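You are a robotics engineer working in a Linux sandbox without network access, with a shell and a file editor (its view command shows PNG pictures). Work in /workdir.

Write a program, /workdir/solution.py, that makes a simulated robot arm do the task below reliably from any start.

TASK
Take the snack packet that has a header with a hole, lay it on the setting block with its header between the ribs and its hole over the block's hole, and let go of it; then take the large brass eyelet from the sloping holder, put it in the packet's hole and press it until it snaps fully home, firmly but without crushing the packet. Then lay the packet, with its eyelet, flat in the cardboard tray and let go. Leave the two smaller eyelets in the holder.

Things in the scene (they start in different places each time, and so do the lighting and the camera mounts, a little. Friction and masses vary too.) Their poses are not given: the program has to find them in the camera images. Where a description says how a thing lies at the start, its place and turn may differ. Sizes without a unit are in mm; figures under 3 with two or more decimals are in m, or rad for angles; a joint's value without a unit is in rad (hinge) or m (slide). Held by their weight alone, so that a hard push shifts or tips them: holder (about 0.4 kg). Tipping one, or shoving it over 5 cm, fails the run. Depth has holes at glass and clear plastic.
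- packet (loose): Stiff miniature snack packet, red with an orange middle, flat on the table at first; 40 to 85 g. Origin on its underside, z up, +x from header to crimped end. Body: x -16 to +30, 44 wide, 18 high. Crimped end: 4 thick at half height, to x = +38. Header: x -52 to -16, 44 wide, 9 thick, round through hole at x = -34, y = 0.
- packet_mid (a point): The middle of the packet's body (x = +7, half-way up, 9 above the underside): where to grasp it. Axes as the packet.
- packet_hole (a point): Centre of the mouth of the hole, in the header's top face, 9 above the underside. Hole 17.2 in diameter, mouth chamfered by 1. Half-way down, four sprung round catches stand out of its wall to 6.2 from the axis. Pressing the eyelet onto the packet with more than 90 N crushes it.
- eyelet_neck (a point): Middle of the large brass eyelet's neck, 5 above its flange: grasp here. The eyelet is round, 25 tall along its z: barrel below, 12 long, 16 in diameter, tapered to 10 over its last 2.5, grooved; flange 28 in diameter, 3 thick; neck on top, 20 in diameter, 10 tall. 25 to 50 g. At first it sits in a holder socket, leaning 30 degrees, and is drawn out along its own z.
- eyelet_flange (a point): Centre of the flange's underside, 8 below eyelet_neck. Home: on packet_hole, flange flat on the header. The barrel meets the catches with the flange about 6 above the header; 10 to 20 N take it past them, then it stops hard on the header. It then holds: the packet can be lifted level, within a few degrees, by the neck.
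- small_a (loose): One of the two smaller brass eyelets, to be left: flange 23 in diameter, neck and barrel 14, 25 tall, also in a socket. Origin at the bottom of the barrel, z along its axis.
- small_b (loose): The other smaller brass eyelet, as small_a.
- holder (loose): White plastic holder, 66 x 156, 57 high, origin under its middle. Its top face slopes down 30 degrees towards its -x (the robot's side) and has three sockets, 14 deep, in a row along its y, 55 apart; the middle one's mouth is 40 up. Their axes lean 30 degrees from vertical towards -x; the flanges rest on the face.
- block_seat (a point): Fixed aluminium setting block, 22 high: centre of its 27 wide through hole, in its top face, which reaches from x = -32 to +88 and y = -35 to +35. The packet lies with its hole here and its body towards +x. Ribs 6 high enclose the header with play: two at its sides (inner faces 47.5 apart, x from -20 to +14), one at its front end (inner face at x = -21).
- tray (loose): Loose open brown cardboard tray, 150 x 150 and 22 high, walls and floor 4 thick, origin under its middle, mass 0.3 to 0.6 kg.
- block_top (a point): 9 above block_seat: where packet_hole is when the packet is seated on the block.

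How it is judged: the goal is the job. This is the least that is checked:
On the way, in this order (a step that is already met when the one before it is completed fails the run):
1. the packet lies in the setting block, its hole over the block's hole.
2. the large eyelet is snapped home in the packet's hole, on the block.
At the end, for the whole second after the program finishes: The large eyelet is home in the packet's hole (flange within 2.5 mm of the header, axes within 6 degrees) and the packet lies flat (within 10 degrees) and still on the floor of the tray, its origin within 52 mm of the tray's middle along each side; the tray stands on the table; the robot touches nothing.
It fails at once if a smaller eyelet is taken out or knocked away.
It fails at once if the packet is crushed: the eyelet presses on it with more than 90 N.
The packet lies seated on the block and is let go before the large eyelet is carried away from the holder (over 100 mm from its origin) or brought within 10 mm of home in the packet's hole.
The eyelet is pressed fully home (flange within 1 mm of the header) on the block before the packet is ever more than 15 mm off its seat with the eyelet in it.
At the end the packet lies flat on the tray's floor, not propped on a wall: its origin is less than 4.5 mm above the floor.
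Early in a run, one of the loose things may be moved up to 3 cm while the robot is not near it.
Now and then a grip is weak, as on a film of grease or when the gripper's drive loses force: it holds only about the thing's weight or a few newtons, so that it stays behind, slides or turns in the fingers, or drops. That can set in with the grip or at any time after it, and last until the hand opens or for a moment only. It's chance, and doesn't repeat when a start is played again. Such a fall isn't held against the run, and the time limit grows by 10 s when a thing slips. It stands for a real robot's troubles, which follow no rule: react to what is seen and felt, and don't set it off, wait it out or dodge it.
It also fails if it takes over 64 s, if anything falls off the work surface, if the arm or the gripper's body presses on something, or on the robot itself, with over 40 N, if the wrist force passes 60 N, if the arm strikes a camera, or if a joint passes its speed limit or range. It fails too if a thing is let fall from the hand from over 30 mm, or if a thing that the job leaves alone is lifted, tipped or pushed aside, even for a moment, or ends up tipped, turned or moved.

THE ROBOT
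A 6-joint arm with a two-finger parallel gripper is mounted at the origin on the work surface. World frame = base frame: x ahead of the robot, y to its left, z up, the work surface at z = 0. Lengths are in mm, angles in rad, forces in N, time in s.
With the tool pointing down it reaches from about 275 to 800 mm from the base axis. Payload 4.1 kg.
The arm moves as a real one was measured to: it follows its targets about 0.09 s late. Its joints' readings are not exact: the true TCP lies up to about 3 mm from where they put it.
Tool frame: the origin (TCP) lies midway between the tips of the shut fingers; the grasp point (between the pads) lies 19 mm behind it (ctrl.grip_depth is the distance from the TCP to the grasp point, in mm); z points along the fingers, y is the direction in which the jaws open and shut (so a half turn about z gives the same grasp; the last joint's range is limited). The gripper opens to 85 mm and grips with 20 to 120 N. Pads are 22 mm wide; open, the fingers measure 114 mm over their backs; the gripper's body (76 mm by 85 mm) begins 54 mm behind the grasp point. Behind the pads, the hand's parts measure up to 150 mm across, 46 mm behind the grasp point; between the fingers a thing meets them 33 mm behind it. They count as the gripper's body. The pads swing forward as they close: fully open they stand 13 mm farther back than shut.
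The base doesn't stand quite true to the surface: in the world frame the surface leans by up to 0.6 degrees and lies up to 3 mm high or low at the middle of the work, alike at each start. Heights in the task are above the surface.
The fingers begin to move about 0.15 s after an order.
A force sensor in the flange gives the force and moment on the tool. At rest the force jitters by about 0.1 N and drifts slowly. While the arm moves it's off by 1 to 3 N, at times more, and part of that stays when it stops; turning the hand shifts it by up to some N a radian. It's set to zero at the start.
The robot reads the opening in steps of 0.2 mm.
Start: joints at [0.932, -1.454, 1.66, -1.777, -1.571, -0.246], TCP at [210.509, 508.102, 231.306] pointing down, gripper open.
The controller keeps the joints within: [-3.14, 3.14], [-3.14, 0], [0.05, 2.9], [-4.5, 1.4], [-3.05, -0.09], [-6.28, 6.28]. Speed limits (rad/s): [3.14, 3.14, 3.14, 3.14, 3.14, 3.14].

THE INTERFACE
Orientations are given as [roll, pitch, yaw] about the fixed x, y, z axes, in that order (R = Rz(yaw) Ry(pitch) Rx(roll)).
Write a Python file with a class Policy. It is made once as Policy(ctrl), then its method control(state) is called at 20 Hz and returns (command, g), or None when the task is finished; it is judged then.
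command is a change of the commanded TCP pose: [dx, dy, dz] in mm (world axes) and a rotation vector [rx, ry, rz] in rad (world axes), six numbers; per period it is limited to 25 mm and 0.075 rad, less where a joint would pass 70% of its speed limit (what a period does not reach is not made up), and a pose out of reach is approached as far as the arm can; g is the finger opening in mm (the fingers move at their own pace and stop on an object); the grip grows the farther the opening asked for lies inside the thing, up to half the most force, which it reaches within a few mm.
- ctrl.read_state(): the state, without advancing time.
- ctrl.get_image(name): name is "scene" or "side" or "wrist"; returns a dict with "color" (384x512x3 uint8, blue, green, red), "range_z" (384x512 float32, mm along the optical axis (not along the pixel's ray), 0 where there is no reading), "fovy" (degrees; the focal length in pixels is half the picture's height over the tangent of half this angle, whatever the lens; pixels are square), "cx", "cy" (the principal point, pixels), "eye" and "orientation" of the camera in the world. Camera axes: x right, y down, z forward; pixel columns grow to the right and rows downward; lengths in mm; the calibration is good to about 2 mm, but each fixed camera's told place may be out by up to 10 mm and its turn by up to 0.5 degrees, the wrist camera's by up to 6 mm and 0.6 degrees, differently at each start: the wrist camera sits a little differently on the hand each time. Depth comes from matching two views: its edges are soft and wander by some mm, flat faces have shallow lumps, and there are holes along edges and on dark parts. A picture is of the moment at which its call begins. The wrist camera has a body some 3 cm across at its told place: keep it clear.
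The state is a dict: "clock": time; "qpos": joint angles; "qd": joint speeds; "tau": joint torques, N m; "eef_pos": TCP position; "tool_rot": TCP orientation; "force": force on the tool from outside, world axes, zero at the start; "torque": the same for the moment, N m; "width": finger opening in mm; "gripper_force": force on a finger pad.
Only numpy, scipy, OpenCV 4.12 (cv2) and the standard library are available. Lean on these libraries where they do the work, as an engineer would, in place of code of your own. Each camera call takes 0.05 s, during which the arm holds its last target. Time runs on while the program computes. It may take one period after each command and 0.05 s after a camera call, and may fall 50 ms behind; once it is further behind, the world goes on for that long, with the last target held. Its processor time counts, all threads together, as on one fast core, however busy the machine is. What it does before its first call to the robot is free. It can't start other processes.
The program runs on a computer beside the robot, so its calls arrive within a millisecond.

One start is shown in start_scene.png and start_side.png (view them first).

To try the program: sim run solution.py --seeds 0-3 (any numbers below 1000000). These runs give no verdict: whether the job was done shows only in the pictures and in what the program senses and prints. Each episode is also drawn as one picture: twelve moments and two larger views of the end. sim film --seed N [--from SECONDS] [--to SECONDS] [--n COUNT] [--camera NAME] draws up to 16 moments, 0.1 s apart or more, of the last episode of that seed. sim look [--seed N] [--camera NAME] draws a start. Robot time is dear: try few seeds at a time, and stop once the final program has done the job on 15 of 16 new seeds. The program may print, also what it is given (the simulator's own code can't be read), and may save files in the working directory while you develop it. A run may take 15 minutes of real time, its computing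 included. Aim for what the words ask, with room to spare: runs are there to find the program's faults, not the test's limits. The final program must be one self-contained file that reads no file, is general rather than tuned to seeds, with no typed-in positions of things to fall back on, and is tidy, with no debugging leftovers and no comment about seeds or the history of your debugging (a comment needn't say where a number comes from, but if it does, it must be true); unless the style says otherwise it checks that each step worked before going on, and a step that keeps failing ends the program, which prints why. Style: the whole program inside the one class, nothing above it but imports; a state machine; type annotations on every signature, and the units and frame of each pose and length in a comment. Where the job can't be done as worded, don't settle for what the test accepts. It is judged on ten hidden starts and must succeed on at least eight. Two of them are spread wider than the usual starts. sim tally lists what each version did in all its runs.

View /workdir/start_scene.png

View /workdir/start_side.png

```bash
cd /workdir; ls -la; sim --help; sim run --help; sim look --help; sim film --help; nproc; python3 -c "import numpy, scipy, cv2; print(numpy.__version__, scipy.__version__, cv2.__version__)"
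```

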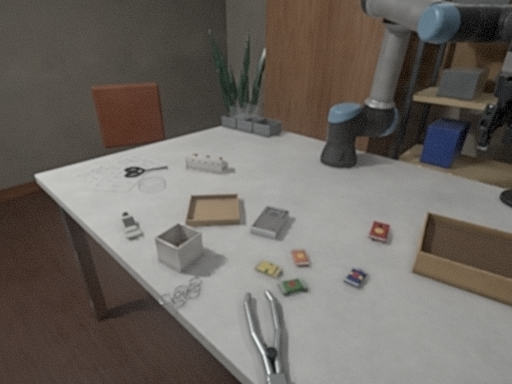

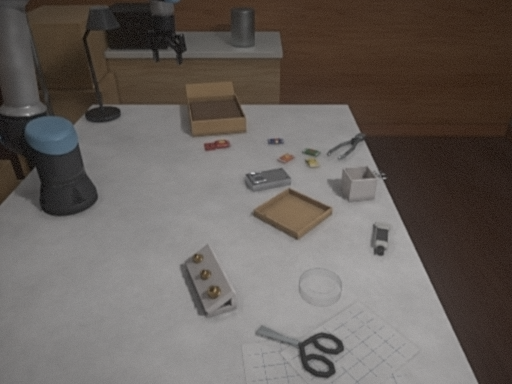

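```text
total 536
drwxr-xr-x  3 agent agent   4096 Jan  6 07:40 .
drwxr-xr-x 23 root  root    4096 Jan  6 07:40 ..
drwxr-xr-x  2 agent agent   4096 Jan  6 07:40 pics
-rw-r--r--  1 agent agent 272877 Jan  1  1970 start_scene.png
-rw-r--r--  1 agent agent 258129 Jan  1  1970 start_side.png
usage: sim [-h] {run,look,film,tally} ...

positional arguments:
  {run,look,film,tally}

options:
  -h, --help            show this help message and exit
usage: sim run [-h] [--seeds SEEDS] [--film] program

positional arguments:
  program

options:
  -h, --help     show this help message and exit
  --seeds SEEDS
  --film
usage: sim look [-h] [--seed SEED] [--camera CAMERA]

options:
  -h, --help       show this help message and exit
  --seed SEED
  --camera CAMERA
usage: sim film [-h] [--seed SEED] [--from START] [--to STOP] [--n N]
                [--camera CAMERA]

options:
  -h, --help       show this help message and exit
  --seed SEED
  --from START
  --to STOP
  --n N
  --camera CAMERA
4
2.3.5 1.16.1 4.12.0
```

```bash
cd /workdir; for s in 0 1 2 3 4 5; do sim look --seed $s; done; sim look --seed 0 --camera wrist; ls pics; sim tally
```

```text
picture: /workdir/pics/look_1.png
picture: /workdir/pics/look_2.png
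picture: /workdir/pics/look_3.png
picture: /workdir/pics/look_4.png
picture: /workdir/pics/look_5.png
picture: /workdir/pics/look_6.png
picture: /workdir/pics/look_7.png
look_1.png
look_2.png
look_3.png
look_4.png
look_5.png
look_6.png
look_7.png
no runs yet
```

```bash
cd /workdir; python3 -c "
import cv2,numpy as np
im=[cv2.imread(f'pics/look_{i}.png') for i in range(1,8)]
print([i.shape for i in im])
cv2.imwrite('m.png',np.vstack([np.hstack(im[0:2]),np.hstack(im[2:4]),np.hstack(im[4:6])]))
"
```

View /workdir/m.png

View /workdir/pics/look_7.png

```text
[(384, 512, 3), (384, 512, 3), (384, 512, 3), (384, 512, 3), (384, 512, 3), (384, 512, 3), (384, 512, 3)]
```

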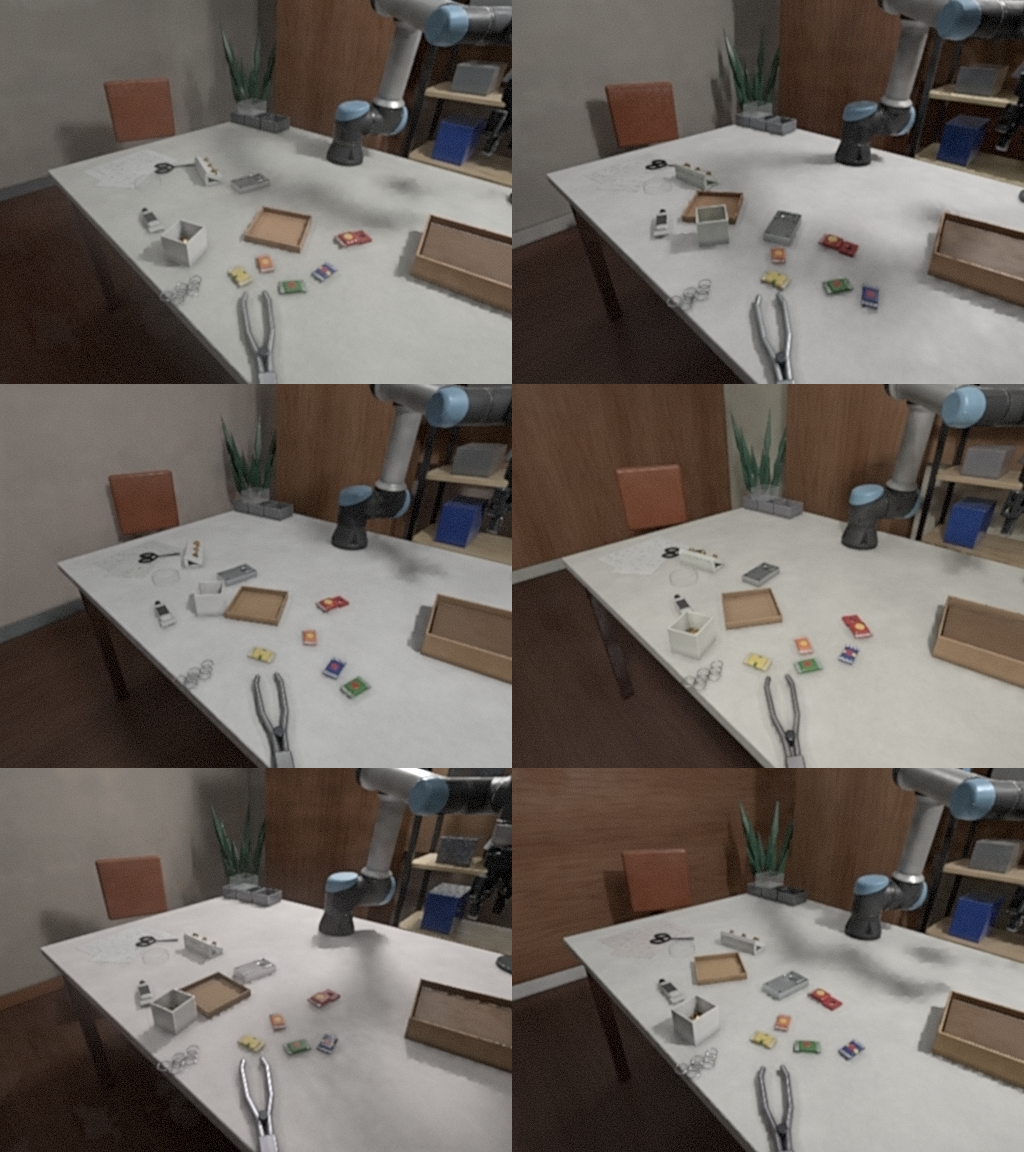

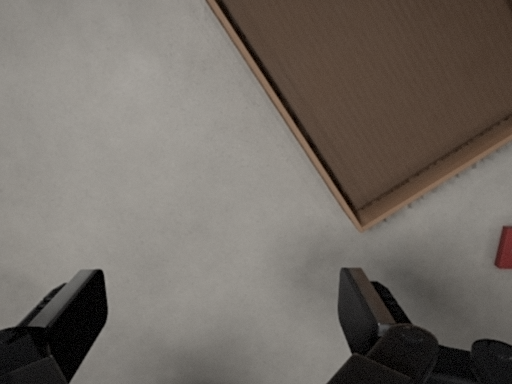

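```bash
cd /workdir; mkdir -p dev data; cat > dev/probe.py <<'E'
import numpy as np, pickle, time, os
from scipy.spatial.transform import Rotation as Rot
class Policy:
    def __init__(s, ctrl):
        s.c=ctrl; s.g=s.run(); s.rec=[]
        print([a for a in dir(ctrl) if not a.startswith('_')], ctrl.grip_depth)
    def snap(s,n):
        st=s.c.read_state(); im=s.c.get_image(n); s.rec.append((n,st,im))
        return im
    def go(s,p,R):
        while True:
            d=p-s.p; n=np.linalg.norm(d); r=(R*s.R.inv()).as_rotvec(); m=np.linalg.norm(r)
            if n<1e-6 and m<1e-6: break
            k=min(1,15/max(n,1e-9),0.05/max(m,1e-9))
            s.p=s.p+d*k; s.R=Rot.from_rotvec(r*k)*s.R
            yield np.r_[d*k,r*k],85
        for i in range(10): yield np.zeros(6),85
        st=s.c.read_state(); print(st['clock'],st['eef_pos']-p,st['qpos'],st['force'])
    def run(s):
        st=s.c.read_state(); print(st)
        s.p=np.array(st['eef_pos']); s.R=Rot.from_euler('xyz',st['tool_rot'])
        for n in ('scene','side','wrist'):
            im=s.snap(n); print(n,{k:v for k,v in im.items() if k not in('color','range_z')})
        Rc=Rot.from_euler('xyz',im['orientation'])
        print('cam in tool',s.R.inv().apply(im['eye']-s.p),(s.R.inv()*Rc).as_matrix())
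        R0=s.R
        for p in ([450,200,250],[480,0,250],[450,-250,250]):
            yield from s.go(np.array(p,float),Rot.from_euler('z',np.arctan2(p[1],p[0])-np.arctan2(508,210))*R0)
            s.snap('wrist')
        n=len(os.listdir('/workdir/data'))
        pickle.dump(s.rec,open(f'/workdir/data/p{int(time.time()*1000)%10**8}.pkl','wb'))
    def control(s,state):
        return next(s.g,None)
E
time sim run dev/probe.py --seeds 0-1; ls data
```

```text
seed 0: ran (6.0 s)
  peaks (forces smoothed over 0.04 s; joint_speed as a share of its limit): {'wrist_N': 3.21, 'joint_speed': 0.21}
  printed:
    ['MotionError', 'get_image', 'grip_depth', 'read_state'] 18.700000000000003
    {'clock': 0.0, 'qpos': array([ 0.931884, -1.453512,  1.660032, -1.777296, -1.5708  , -0.246132]), 'qd': array([ 0.00064037, -0.00070147, -0.00194052, -0.00036166, -0.001471  ,
            0.00029563]), 'tau': array([-6.86030071e-02, -2.81642896e+01, -2.26272498e+01, -2.50755432e+00,
           -1.38357593e-02,  2.15074099e-03]), 'eef_pos': array([210.50927565, 508.08772667, 231.29665076]), 'tool_rot': array([-3.14159126e+00,  2.06091810e-05,  1.17801600e+00]), 'force': array([0., 0., 0.]), 'torque': array([-7.81701398e-05, -1.09987884e-03,  6.65328149e-04]), 'gripper_force': 0.0, 'width': 85.34}
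    scene {'fovy': 63.74999970792265, 'cx': 257.6764784774997, 'cy': 189.16072151576233, 'eye': array([1100.62376894,  574.34087633,  522.30816276]), 'orientation': array([-2.0803674 , -0.01863468,  2.35033848])}
    side {'fovy': 48.430235638061816, 'cx': 255.4246709344231, 'cy': 190.2363277364635, 'eye': array([ 523.77162497, -996.04083868,  650.40445869]), 'orientation': array([-2.1174468 , -0.00418999,  0.0142453 ])}
    wrist {'fovy': 52.86655155900285, 'cx': 251.9647793785745, 'cy': 195.89231497971875, 'eye': array([248.95991743, 566.20800719, 372.62807495]), 'orientation': array([ 2.86789144e+00,  8.07722463e-04, -3.92187298e-01])}
    cam in tool [  68.40872731   13.27633797 -141.33285253] [[ 5.93045229e-04 -9.62782339e-01 -2.70277295e-01]
     [ 9.99999499e-01  7.88903438e-04 -6.16024239e-04]
     [ 8.06319944e-04 -2.70276794e-01  9.62782324e-01]]
    2.0 [0.00847418 0.01866684 0.02393096] [ 0.142668 -1.600944  1.765944 -1.735836 -1.570788 -0.274752] [ 3.62976934 -1.66993997 -0.51295538]
    3.25 [-0.00971511  0.01775332 -0.00758506] [-0.2829   -1.631664  1.795188 -1.734276 -1.570788 -0.282108] [ 4.75748861 -3.96522414 -0.27881436]
    4.65 [-0.00278762  0.01348219  0.01158484] [-0.770412 -1.546404  1.711596 -1.73598  -1.570812 -0.2625  ] [ 4.1427574  -6.6265574  -0.96048971]
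seed 1: ran (6.0 s)
  peaks (forces smoothed over 0.04 s; joint_speed as a share of its limit): {'wrist_N': 3.21, 'joint_speed': 0.21}
  printed:
    ['MotionError', 'get_image', 'grip_depth', 'read_state'] 18.700000000000003
    {'clock': 0.0, 'qpos': array([ 0.931908, -1.453488,  1.660008, -1.777308, -1.5708  , -0.246096]), 'qd': array([-0.00050781,  0.00010792, -0.00169563,  0.00026026,  0.00172403,
            0.00174437]), 'tau': array([-6.74728067e-02, -2.81711239e+01, -2.26246703e+01, -2.50678033e+00,
           -8.07650975e-03,  4.91942278e-03]), 'eef_pos': array([210.50507835, 508.10354433, 231.29665703]), 'tool_rot': array([3.14159112e+00, 8.97078027e-06, 1.17800400e+00]), 'force': array([0., 0., 0.]), 'torque': array([0.01274822, 0.00849832, 0.00480367]), 'gripper_force': 0.0, 'width': 85.34}
    scene {'fovy': 63.74999970792265, 'cx': 257.6764784774997, 'cy': 189.16072151576233, 'eye': array([1105.50208438,  552.1897054 ,  481.46265308]), 'orientation': array([-2.0597946 , -0.01452669,  2.32418405])}
    side {'fovy': 48.430235638061816, 'cx': 255.4246709344231, 'cy': 190.2363277364635, 'eye': array([ 523.11282118, -981.92685541,  666.50194591]), 'orientation': array([-2.13421339,  0.0263314 , -0.00561005])}
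    wrist {'fovy': 52.86655155900285, 'cx': 251.9647793785745, 'cy': 195.89231497971875, 'eye': array([248.95306864, 566.21167884, 372.62693   ]), 'orientation': array([ 2.86789144e+00,  8.07722463e-04, -3.92187298e-01])}
    cam in tool [  68.39829559   13.27812986 -141.33086619] [[ 6.05035866e-04 -9.62779184e-01 -2.70288508e-01]
     [ 9.99999490e-01  8.01247155e-04 -6.15596001e-04]
     [ 8.09250913e-04 -2.70287997e-01  9.62779177e-01]]
    2.0 [ 0.01258322 -0.00703678  0.00087771] [ 0.14262  -1.60092   1.765968 -1.735836 -1.5708   -0.2748  ] [-2.41965967 -0.20134276 -0.12796297]
    3.25 [ 0.00211549 -0.00403905 -0.00112357] [-0.282924 -1.63164   1.795152 -1.734276 -1.570812 -0.282132] [-4.04820092  0.46396129 -0.02388431]
    4.65 [-0.00127591 -0.0046077   0.00073154] [-0.770436 -1.546368  1.711584 -1.735992 -1.570812 -0.262488] [-5.80072507  1.65282793 -0.12481852]
seed 0 drawn, picture: /workdir/pics/film_2_0.png
seed 1 drawn, picture: /workdir/pics/film_2_1.png
2 run
p21324686.pkl
p21324904.pkl

real	0m9.890s
user	0m0.025s
sys	0m0.008s
```

```bash
cd /workdir; mv data/p21324686.pkl data/a0.pkl; mv data/p21324904.pkl data/a1.pkl; cat > dev/lib.py <<'E'
import numpy as np,cv2,pickle
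from scipy.spatial.transform import Rotation as Rot
def cloud(im):
    z=im['range_z'];h,w=z.shape;f=h/2/np.tan(np.radians(im['fovy'])/2)
    u,v=np.meshgrid(np.arange(w),np.arange(h))
    P=np.stack([(u-im['cx'])/f*z,(v-im['cy'])/f*z,z],-1)
    return P@Rot.from_euler('xyz',im['orientation']).as_matrix().T+im['eye']
def hv(im,lo=-10,hi=60):
    P=cloud(im);g=np.clip((P[...,2]-lo)/(hi-lo)*255,0,255).astype(np.uint8)
    c=cv2.applyColorMap(g,cv2.COLORMAP_TURBO);c[im['range_z']==0]=0;return c
E
cd dev; python3 -c "
from lib import *
for a in '01':
  r=pickle.load(open(f'../data/a{a}.pkl','rb'))
  cv2.imwrite(f'../m{a}.png',np.vstack([np.hstack([im['color'],hv(im)]) for n,s,im in r if 1][:2]+[np.hstack([im['color'],hv(im)]) for n,s,im in r[3:]]))
"
```

View /workdir/m0.png

View /workdir/m1.png

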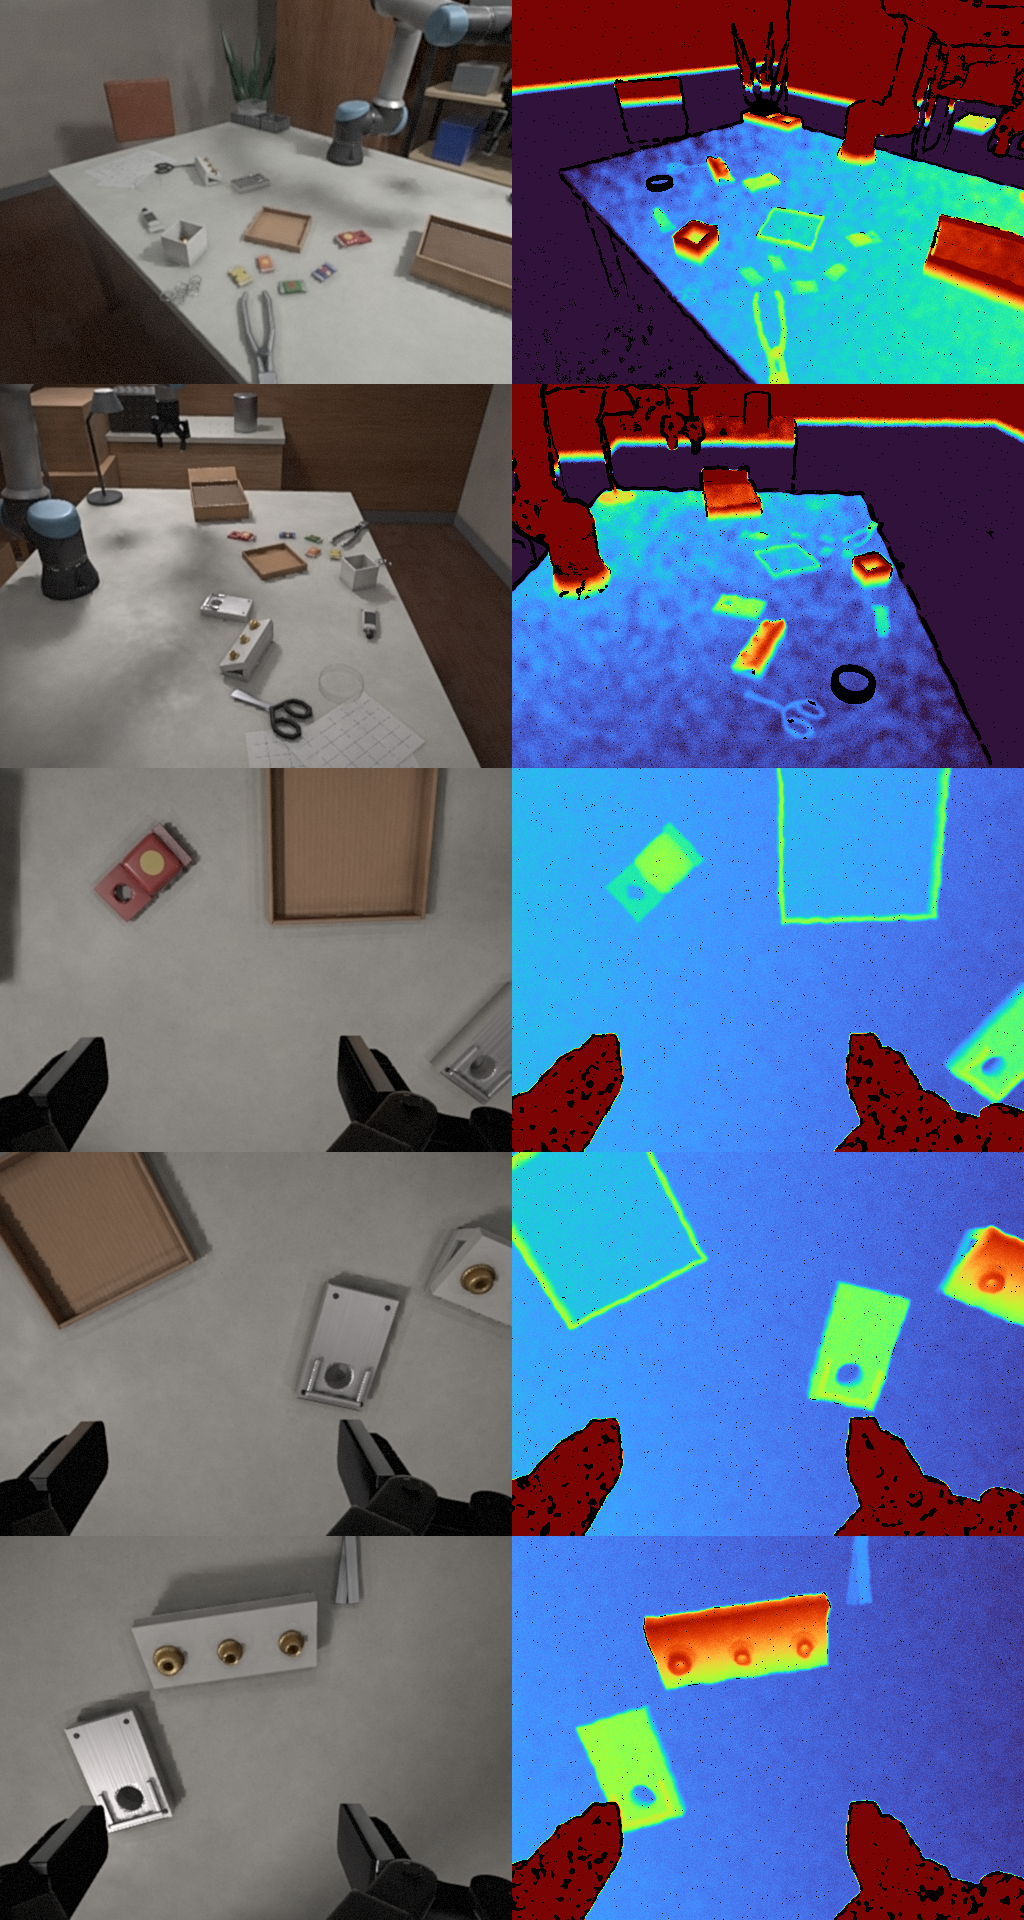

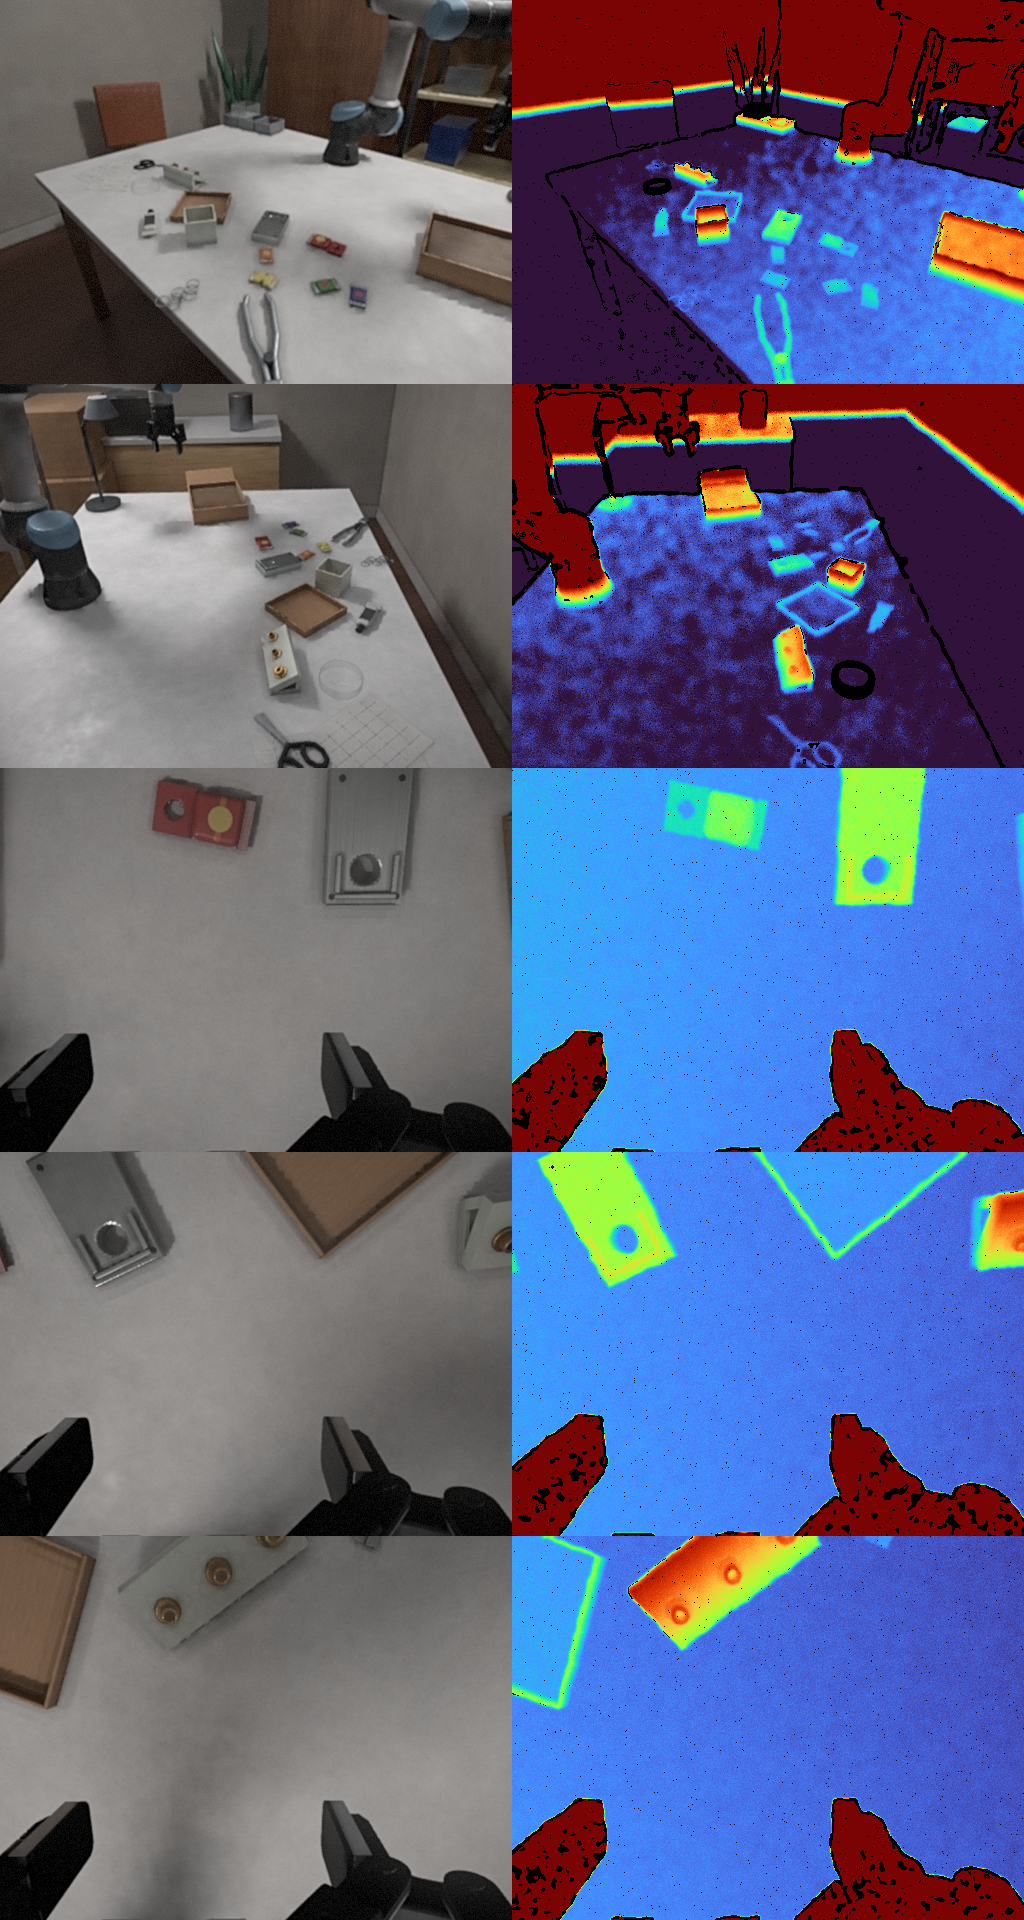

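```bash
cd /workdir/dev; python3 -c "
from lib import *
r=pickle.load(open('../data/a0.pkl','rb'));q=pickle.load(open('../data/a1.pkl','rb'))
def z(im,u,v,s=60,g=1):
  c=np.clip(im['color'][v-s:v+s,u-s:u+s]*float(g),0,255).astype(np.uint8); return cv2.resize(c,(480,480),interpolation=cv2.INTER_CUBIC)
cv2.imwrite('../m.png',np.vstack([np.hstack([z(r[3][2],143,104),z(r[5][2],195,120),z(r[4][2],345,205)]),np.hstack([z(r[2][2],80,300,g=2),z(r[2][2],365,300,g=2),z(q[3][2],208,60)])]))
for rr in (r,q):
 for n,s,im in rr:
  P=cloud(im); m=(im['range_z']>0)&(abs(P[...,2])<25)&(P[...,0]>150)&(P[...,0]<750)&(abs(P[...,1])<600)
  p=P[m];A=np.c_[p[:,:2]-[500,0],np.ones(len(p))];k=np.ones(len(p),bool)
  for t in (10,6,4,3,3):
    c=np.linalg.lstsq(A[k],p[k,2],rcond=None)[0];e=p[:,2]-A@c;k=abs(e)<t
  print(n,np.degrees(c[:2]).round(2),c[2].round(1),e[k].std().round(2))
"
```

View /workdir/m.png

```text
scene [-0.32  0.88] 5.5 1.3
side [-0.38  0.66] 1.0 1.43
wrist [-0.59  0.8 ] -4.1 0.78
wrist [-0.1   1.05] -0.5 1.01
wrist [0.19 1.26] 1.7 1.16
wrist [0.27 0.98] 3.5 0.82
scene [0.03 0.69] -5.2 1.28
side [-0.18  0.35] -7.1 1.48
wrist [-0.3   0.64] -1.3 0.78
wrist [-0.14  0.74] 0.2 0.81
wrist [0.02 0.73] 1.2 0.87
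wrist [0.19 0.72] 2.5 0.91
```

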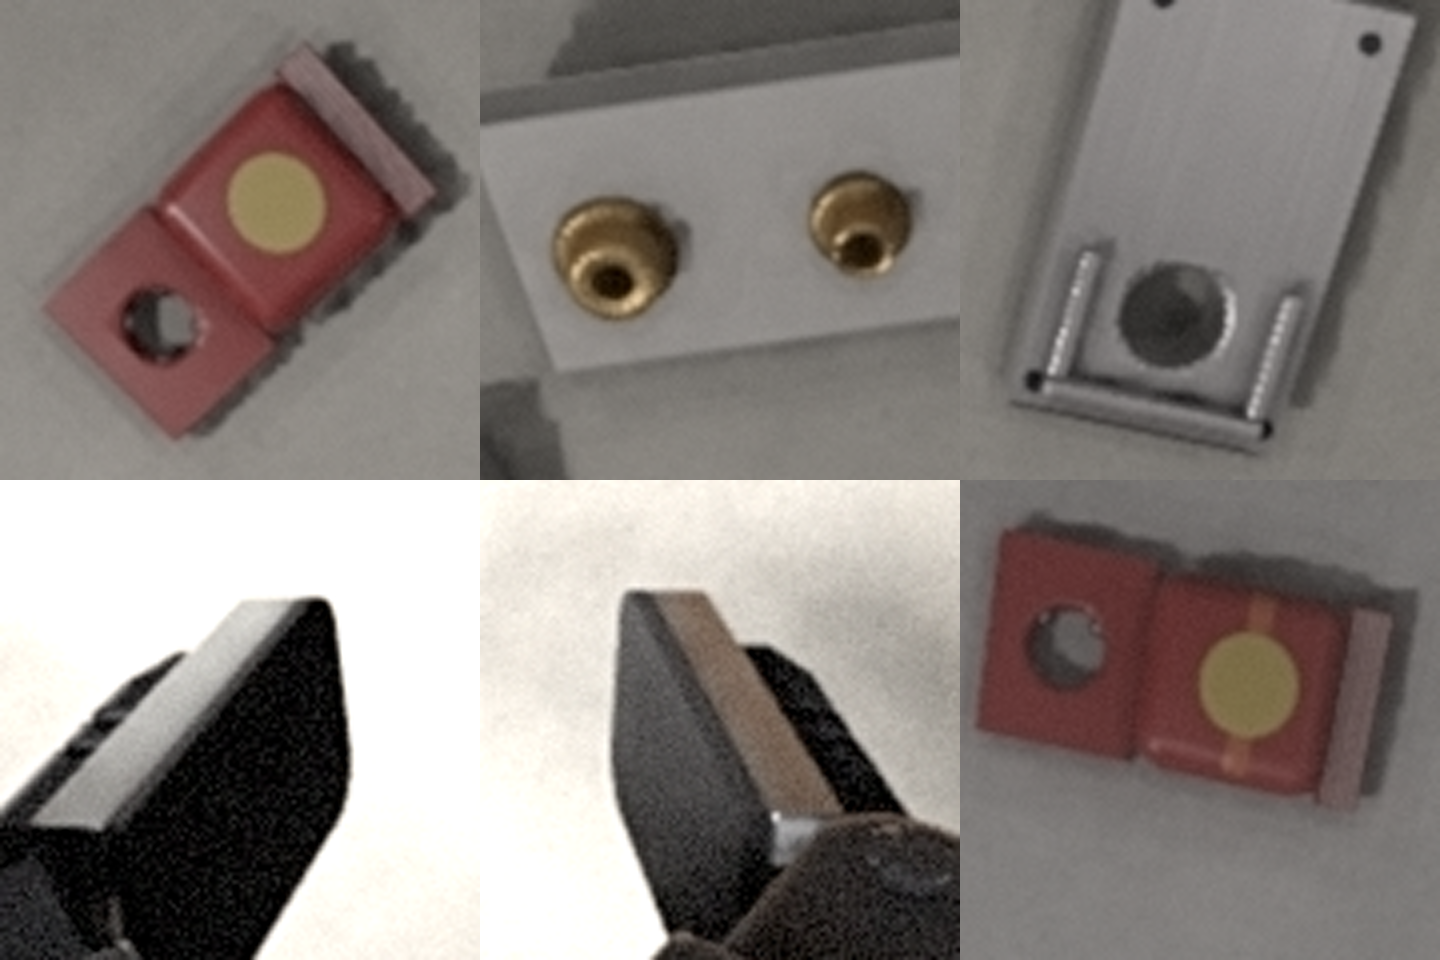

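```bash
cd /workdir; cat > dev/snap.py <<'E'
import pickle, time
class Policy:
    def __init__(s, ctrl): s.c=ctrl
    def control(s,state):
        r=[(n,state,s.c.get_image(n)) for n in ('scene','side','wrist')]
        f=f'/workdir/data/s{time.time_ns()//1000%10**10}.pkl'; pickle.dump(r,open(f,'wb')); print(f)
E
sim run dev/snap.py --seeds 2-17 > o.txt; python3 - <<'E'
import re,os
t=open('/workdir/o.txt').read()
for s,f in re.findall(r'seed (\d+): ran.*?(/workdir/data/s\d+.pkl)',t,re.S): os.rename(f,f'/workdir/data/a{s}.pkl')
E
cd dev; python3 -c "
from lib import *
o=[]
for a in range(16):
  r=pickle.load(open(f'../data/a{a+2}.pkl','rb')); o.append(r[1][2]['color'][60:,60:460])
cv2.imwrite('../m.png',np.vstack([np.hstack(o[i:i+4]) for i in range(0,16,4)]))
o=[]
for a in (0,1):
 r=pickle.load(open(f'../data/a{a}.pkl','rb'))
 for n,s,im in r[2:5]:
  P=cloud(im); m=(im['range_z']>0)&(abs(P[...,2])<15)
  p=P[m];A=np.c_[p[:,:2]-[500,0],np.ones(len(p))];k=np.ones(len(p),bool)
  for t in (10,6,4,3,3):
    c=np.linalg.lstsq(A[k],p[k,2],rcond=None)[0];e=p[:,2]-A@c;k=abs(e)<t
  E=P[...,2]-(P[...,0]-500)*c[0]-P[...,1]*c[1]-c[2]
  o.append(cv2.applyColorMap(np.clip(128+E*40,0,255).astype(np.uint8),cv2.COLORMAP_TURBO))
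cv2.imwrite('../m0.png',np.vstack([np.hstack(o[:3]),np.hstack(o[3:])]))
"
```

View /workdir/m.png

View /workdir/m0.png

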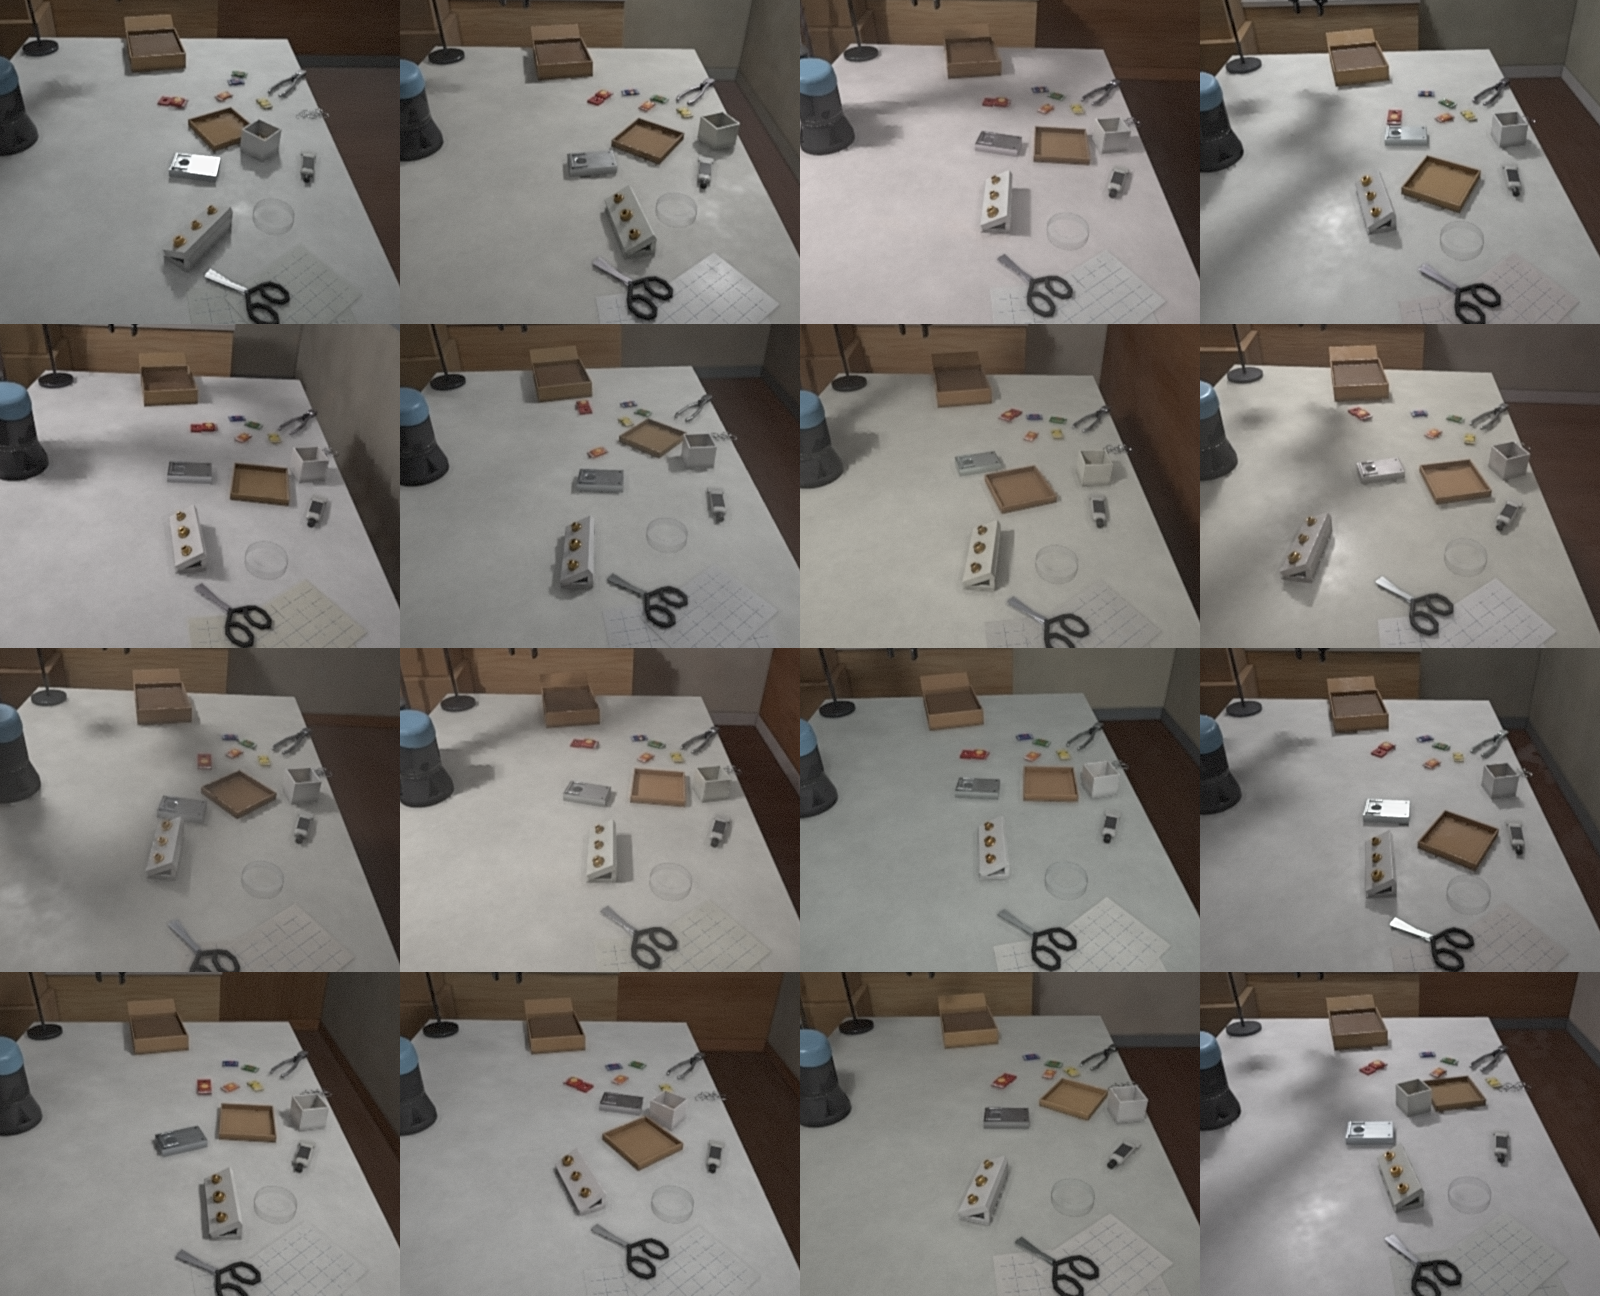

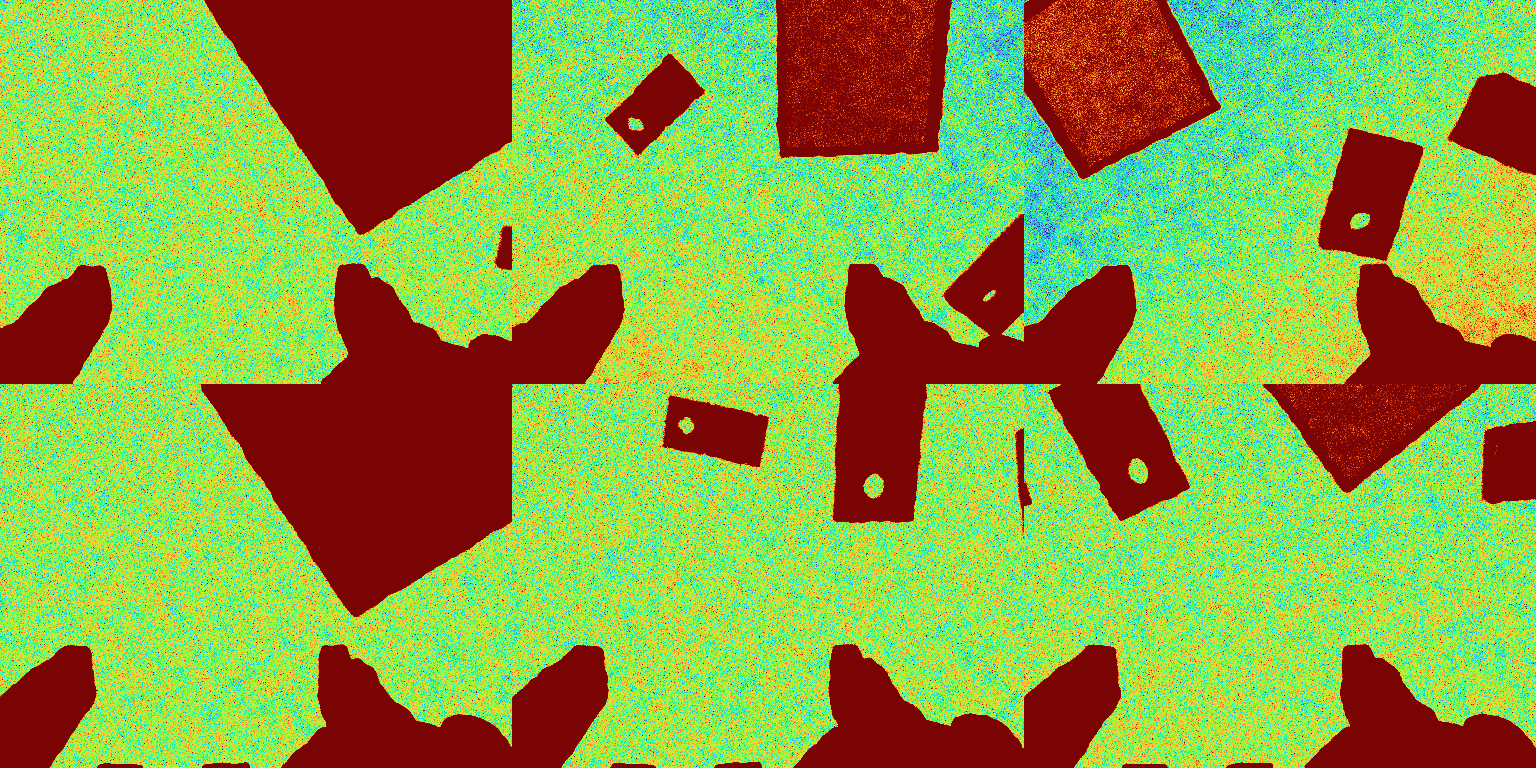

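```bash
cd /workdir/dev; cat > c1.py <<'E'
from lib import *
import time
from scipy import ndimage
def tips(im):
    z=im['range_z'];g=im['color'].astype(np.float32).mean(2);g=cv2.GaussianBlur(g,(0,0),0.7)
    near=cv2.morphologyEx(((z>0)&(z<175)).astype(np.uint8),cv2.MORPH_CLOSE,np.ones((5,5)))
    out=[]
    for side in (0,1):
        gg,nn=(g,near) if side==0 else (g[:,::-1],near[:,::-1])
        half=nn[:,:220] if side==0 else nn[:,:250]
        top=np.argmax(half.sum(1)>8)
        u0=np.nonzero(half[top+10:top+50].sum(0)>5)[0].max()
        # inner edge
        rows=gg[top+25:top+55,u0-12:u0+12]
        lv=(rows[:,:4].mean(1,keepdims=True)+rows[:,-4:].mean(1,keepdims=True))/2
        lo=rows[:,:4].mean(1,keepdims=True);hi=rows[:,-4:].mean(1,keepdims=True)
        e=np.clip((hi-rows)/(hi-lo),0,1)
        e=np.clip((e-.5)*2+.5,0,1).sum(1)+u0-12.5
        u=np.sort(e)[-10:].mean()
        ui=int(round(u))
        col=gg[top-10:top+16,ui-10:ui-6].mean(1)
        d=-np.diff(col);k=np.argmax(d[2:-2])+2;w=np.maximum(d[k-2:k+3],0)
        v=top-10+.5+(w*np.arange(k-2,k+3)).sum()/w.sum()
        out.append((u if side==0 else 511-u,v,top))
    return np.array(out)
if __name__=='__main__':
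  A=[]
  for a in range(18):
    r=pickle.load(open(f'../data/a{a}.pkl','rb'))
    for n,s,im in r[2:]:
        t=tips(im);f=386.2
        D=f*85.34/(t[1,0]-t[0,0]);c=np.array([(t[:,0].mean()-im['cx'])/f*D,(t[:,1].mean()-im['cy'])/f*D,D])
        Rt=Rot.from_euler('xyz',s['tool_rot']);p=Rt.inv().apply(Rot.from_euler('xyz',im['orientation']).apply(c)+im['eye']-s['eef_pos'])
        print(a,t.round(1).ravel(),p.round(2),s['width'])
    A.append(p)
  print(np.mean(A,0),np.std(A,0))
E
python3 c1.py
cat > c2.py <<'E'
from lib import *
import time
def plane(P,m):
    p=P[m][::7];A=np.c_[p[:,:2],np.ones(len(p))];k=np.ones(len(p),bool)
    for t in (10,6,4,3):
        c=np.linalg.lstsq(A[k],p[k,2],rcond=None)[0];k=abs(p[:,2]-A@c)<t
    return c
def find(P,m,size,cell=4):
    p=P[m][:,:2]
    if len(p)<10: return 0,None,None
    lo=p.min(0)-120;ij=((p-lo)/cell).round().astype(int)
    G=np.zeros(ij.max(0)[::-1]+int(120/cell),np.float32);G[ij[:,1],ij[:,0]]=1
    G=cv2.morphologyEx(G,cv2.MORPH_CLOSE,np.ones((3,3)))
    n=int((np.hypot(*size)/2+14)/cell);x,y=np.meshgrid(*[np.arange(-n,n+1)*cell]*2)
    best=(0,None,None)
    for a in np.radians(np.arange(0,180,7.5)):
        d=np.maximum(abs(x*np.cos(a)+y*np.sin(a))-size[0]/2,abs(y*np.cos(a)-x*np.sin(a))-size[1]/2)
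        i=d<0;o=(d>4)&(d<14);T=(i/i.sum()-o/o.sum()).astype(np.float32)
        _,s,_,l=cv2.minMaxLoc(cv2.filter2D(G,-1,T))
        if s>best[0]: best=(s,lo+np.array(l)*cell,np.degrees(a))
    return best
for a in range(18):
    r=pickle.load(open(f'../data/a{a}.pkl','rb'))
    for n,s,im in r[:2]:
        t=time.time()
        P=cloud(im);R=np.hypot(P[...,0],P[...,1]);ok=(im['range_z']>0)&(R>230)&(R<850)&(P[...,0]>100)
        c=plane(P,ok&(abs(P[...,2])<25));H=P[...,2]-P[...,:2]@c[:2]-c[2]
        b,g,rr=cv2.GaussianBlur(im['color'].astype(np.float32),(0,0),0.7).transpose(2,0,1);S=b+g+rr+20
        red=((rr-g)/S>0.15)&((rr-g)>2*(g-b));warm=(rr-b)/S>0.10
        o=[find(P,ok&red&(H>3)&(H<30),(90,44)),find(P,ok&~warm&(H>15)&(H<32),(120,70)),find(P,ok&warm&(H>-3)&(H<28),(150,150)),find(P,ok&(H>26)&(H<66),(56,156))]
        print(a,n.ljust(5),' | '.join(f'{s:.2f} {p[0]:4.0f} {p[1]:4.0f} {y:4.0f}' for s,p,y in o),round(time.time()-t,2))
E
python3 c2.py
```

```text
0 [107.1 269.  269.  337.3 267.2 268. ] [  3.91   2.2  -10.73] 85.34
0 [107.8 268.6 269.  337.1 267.3 268. ] [  3.7    2.23 -10.17] 85.0
0 [107.8 268.7 269.  336.9 267.2 268. ] [  3.69   2.2  -10.13] 85.0
0 [107.8 268.8 270.  336.9 267.3 268. ] [  3.63   2.17 -10.08] 85.0
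1 [ 92.  265.4 265.  321.3 264.3 265. ] [ 4.82 -3.63 -9.88] 85.34
1 [ 92.8 265.2 265.  320.5 264.2 264. ] [ 4.42 -3.79 -8.93] 85.0
1 [ 92.7 265.3 265.  320.4 264.1 264. ] [ 4.42 -3.81 -8.92] 85.0
1 [ 92.7 265.3 265.  320.5 264.2 265. ] [ 4.45 -3.8  -8.97] 85.0
2 [107.7 266.8 267.  333.2 268.4 268. ] [ 2.76  1.29 -7.96] 85.34
3 [100.9 260.  261.  334.  259.4 259. ] [  7.68   0.59 -11.52] 85.34
4 [107.6 250.3 250.  329.7 248.9 249. ] [ 8.42  0.41 -4.09] 85.34
5 [108.5 243.3 244.  335.  244.2 245. ] [11.69  1.81 -6.11] 85.34
6 [103.8 264.1 264.  339.2 263.1 264. ] [  6.93   2.15 -13.2 ] 85.34
7 [ 97.6 260.5 261.  328.4 259.2 259. ] [  7.    -1.22 -10.19] 85.34
8 [ 97.  261.6 262.  326.9 263.6 263. ] [ 5.78 -1.66 -9.97] 85.34
9 [108.4 259.3 260.  339.  259.1 260. ] [  7.23   2.74 -10.1 ] 85.34
10 [ 96.9 263.5 263.  320.3 262.7 262. ] [ 3.79 -3.34 -6.26] 85.34
11 [111.1 266.5 266.  334.6 267.7 269. ] [ 2.36  2.07 -6.7 ] 85.34
12 [ 97.6 256.7 257.  333.2 257.1 257. ] [  9.31  -0.02 -12.64] 85.34
13 [109.1 260.6 261.  341.4 261.3 262. ] [  7.04   3.39 -11.19] 85.34
14 [106.6 265.3 265.  335.7 265.3 266. ] [ 4.61  1.74 -9.8 ] 85.34
15 [ 84.2 259.3 260.  319.2 259.5 261. ] [  8.29  -5.05 -12.56] 85.34
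16 [ 98.4 269.  269.  330.3 269.9 271. ] [  3.92  -0.62 -11.83] 85.34
17 [ 95.7 251.7 252.  331.5 253.1 253. ] [ 10.92  -0.7  -12.28] 85.34
[ 6.43395385  0.10884634 -9.74740963] [2.63994888 2.32256988 2.52982469]
0 scene 0.37  430  324  135 | 0.88  436 -106  165 | 0.93  562  138   22 | 0.75  502 -265  158 0.33
0 side  0.22  461  286  135 | 0.94  440 -110  165 | 0.88  568  134   22 | 0.92  500 -275  158 0.21
1 scene 0.63  544  266  105 | 0.92  581  115   22 | 0.53  640  -97   38 | 0.63  572 -298    7 0.26
1 side  0.28  539  251   98 | 0.92  582  119   22 | 0.93  639 -100   38 | 0.84  565 -299    7 0.21
2 scene 0.56  440  217  172 | 0.87  515 -124  165 | 0.96  596   59   30 | 0.80  526 -351  142 0.26
2 side  0.26  445  195  135 | 0.90  527 -124  165 | 0.82  607   58   30 | 0.92  541 -357  142 0.2
3 scene 0.67  513  280   45 | 0.95  493  -88    7 | 0.92  645   29   53 | 0.59  443  535   15 0.31
3 side  0.52  509  278   45 | 0.88  493  -79    7 | 0.90  648   34   53 | 0.84  577 -303   15 0.2
Traceback (most recent call last):
  File "/workdir/dev/c2.py", line 31, in <module>
    print(a,n.ljust(5),' | '.join(f'{s:.2f} {p[0]:4.0f} {p[1]:4.0f} {y:4.0f}' for s,p,y in o),round(time.time()-t,2))
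                       ~~~~~~~~~~^^^^^^^^^^^^^^^^^^^^^^^^^^^^^^^^^^^^^^^^^^^^^^^^^^^^^^^^^^^^
  File "/workdir/dev/c2.py", line 31, in <genexpr>
    print(a,n.ljust(5),' | '.join(f'{s:.2f} {p[0]:4.0f} {p[1]:4.0f} {y:4.0f}' for s,p,y in o),round(time.time()-t,2))
                                             ~^^^
TypeError: 'NoneType' object is not subscriptable
```

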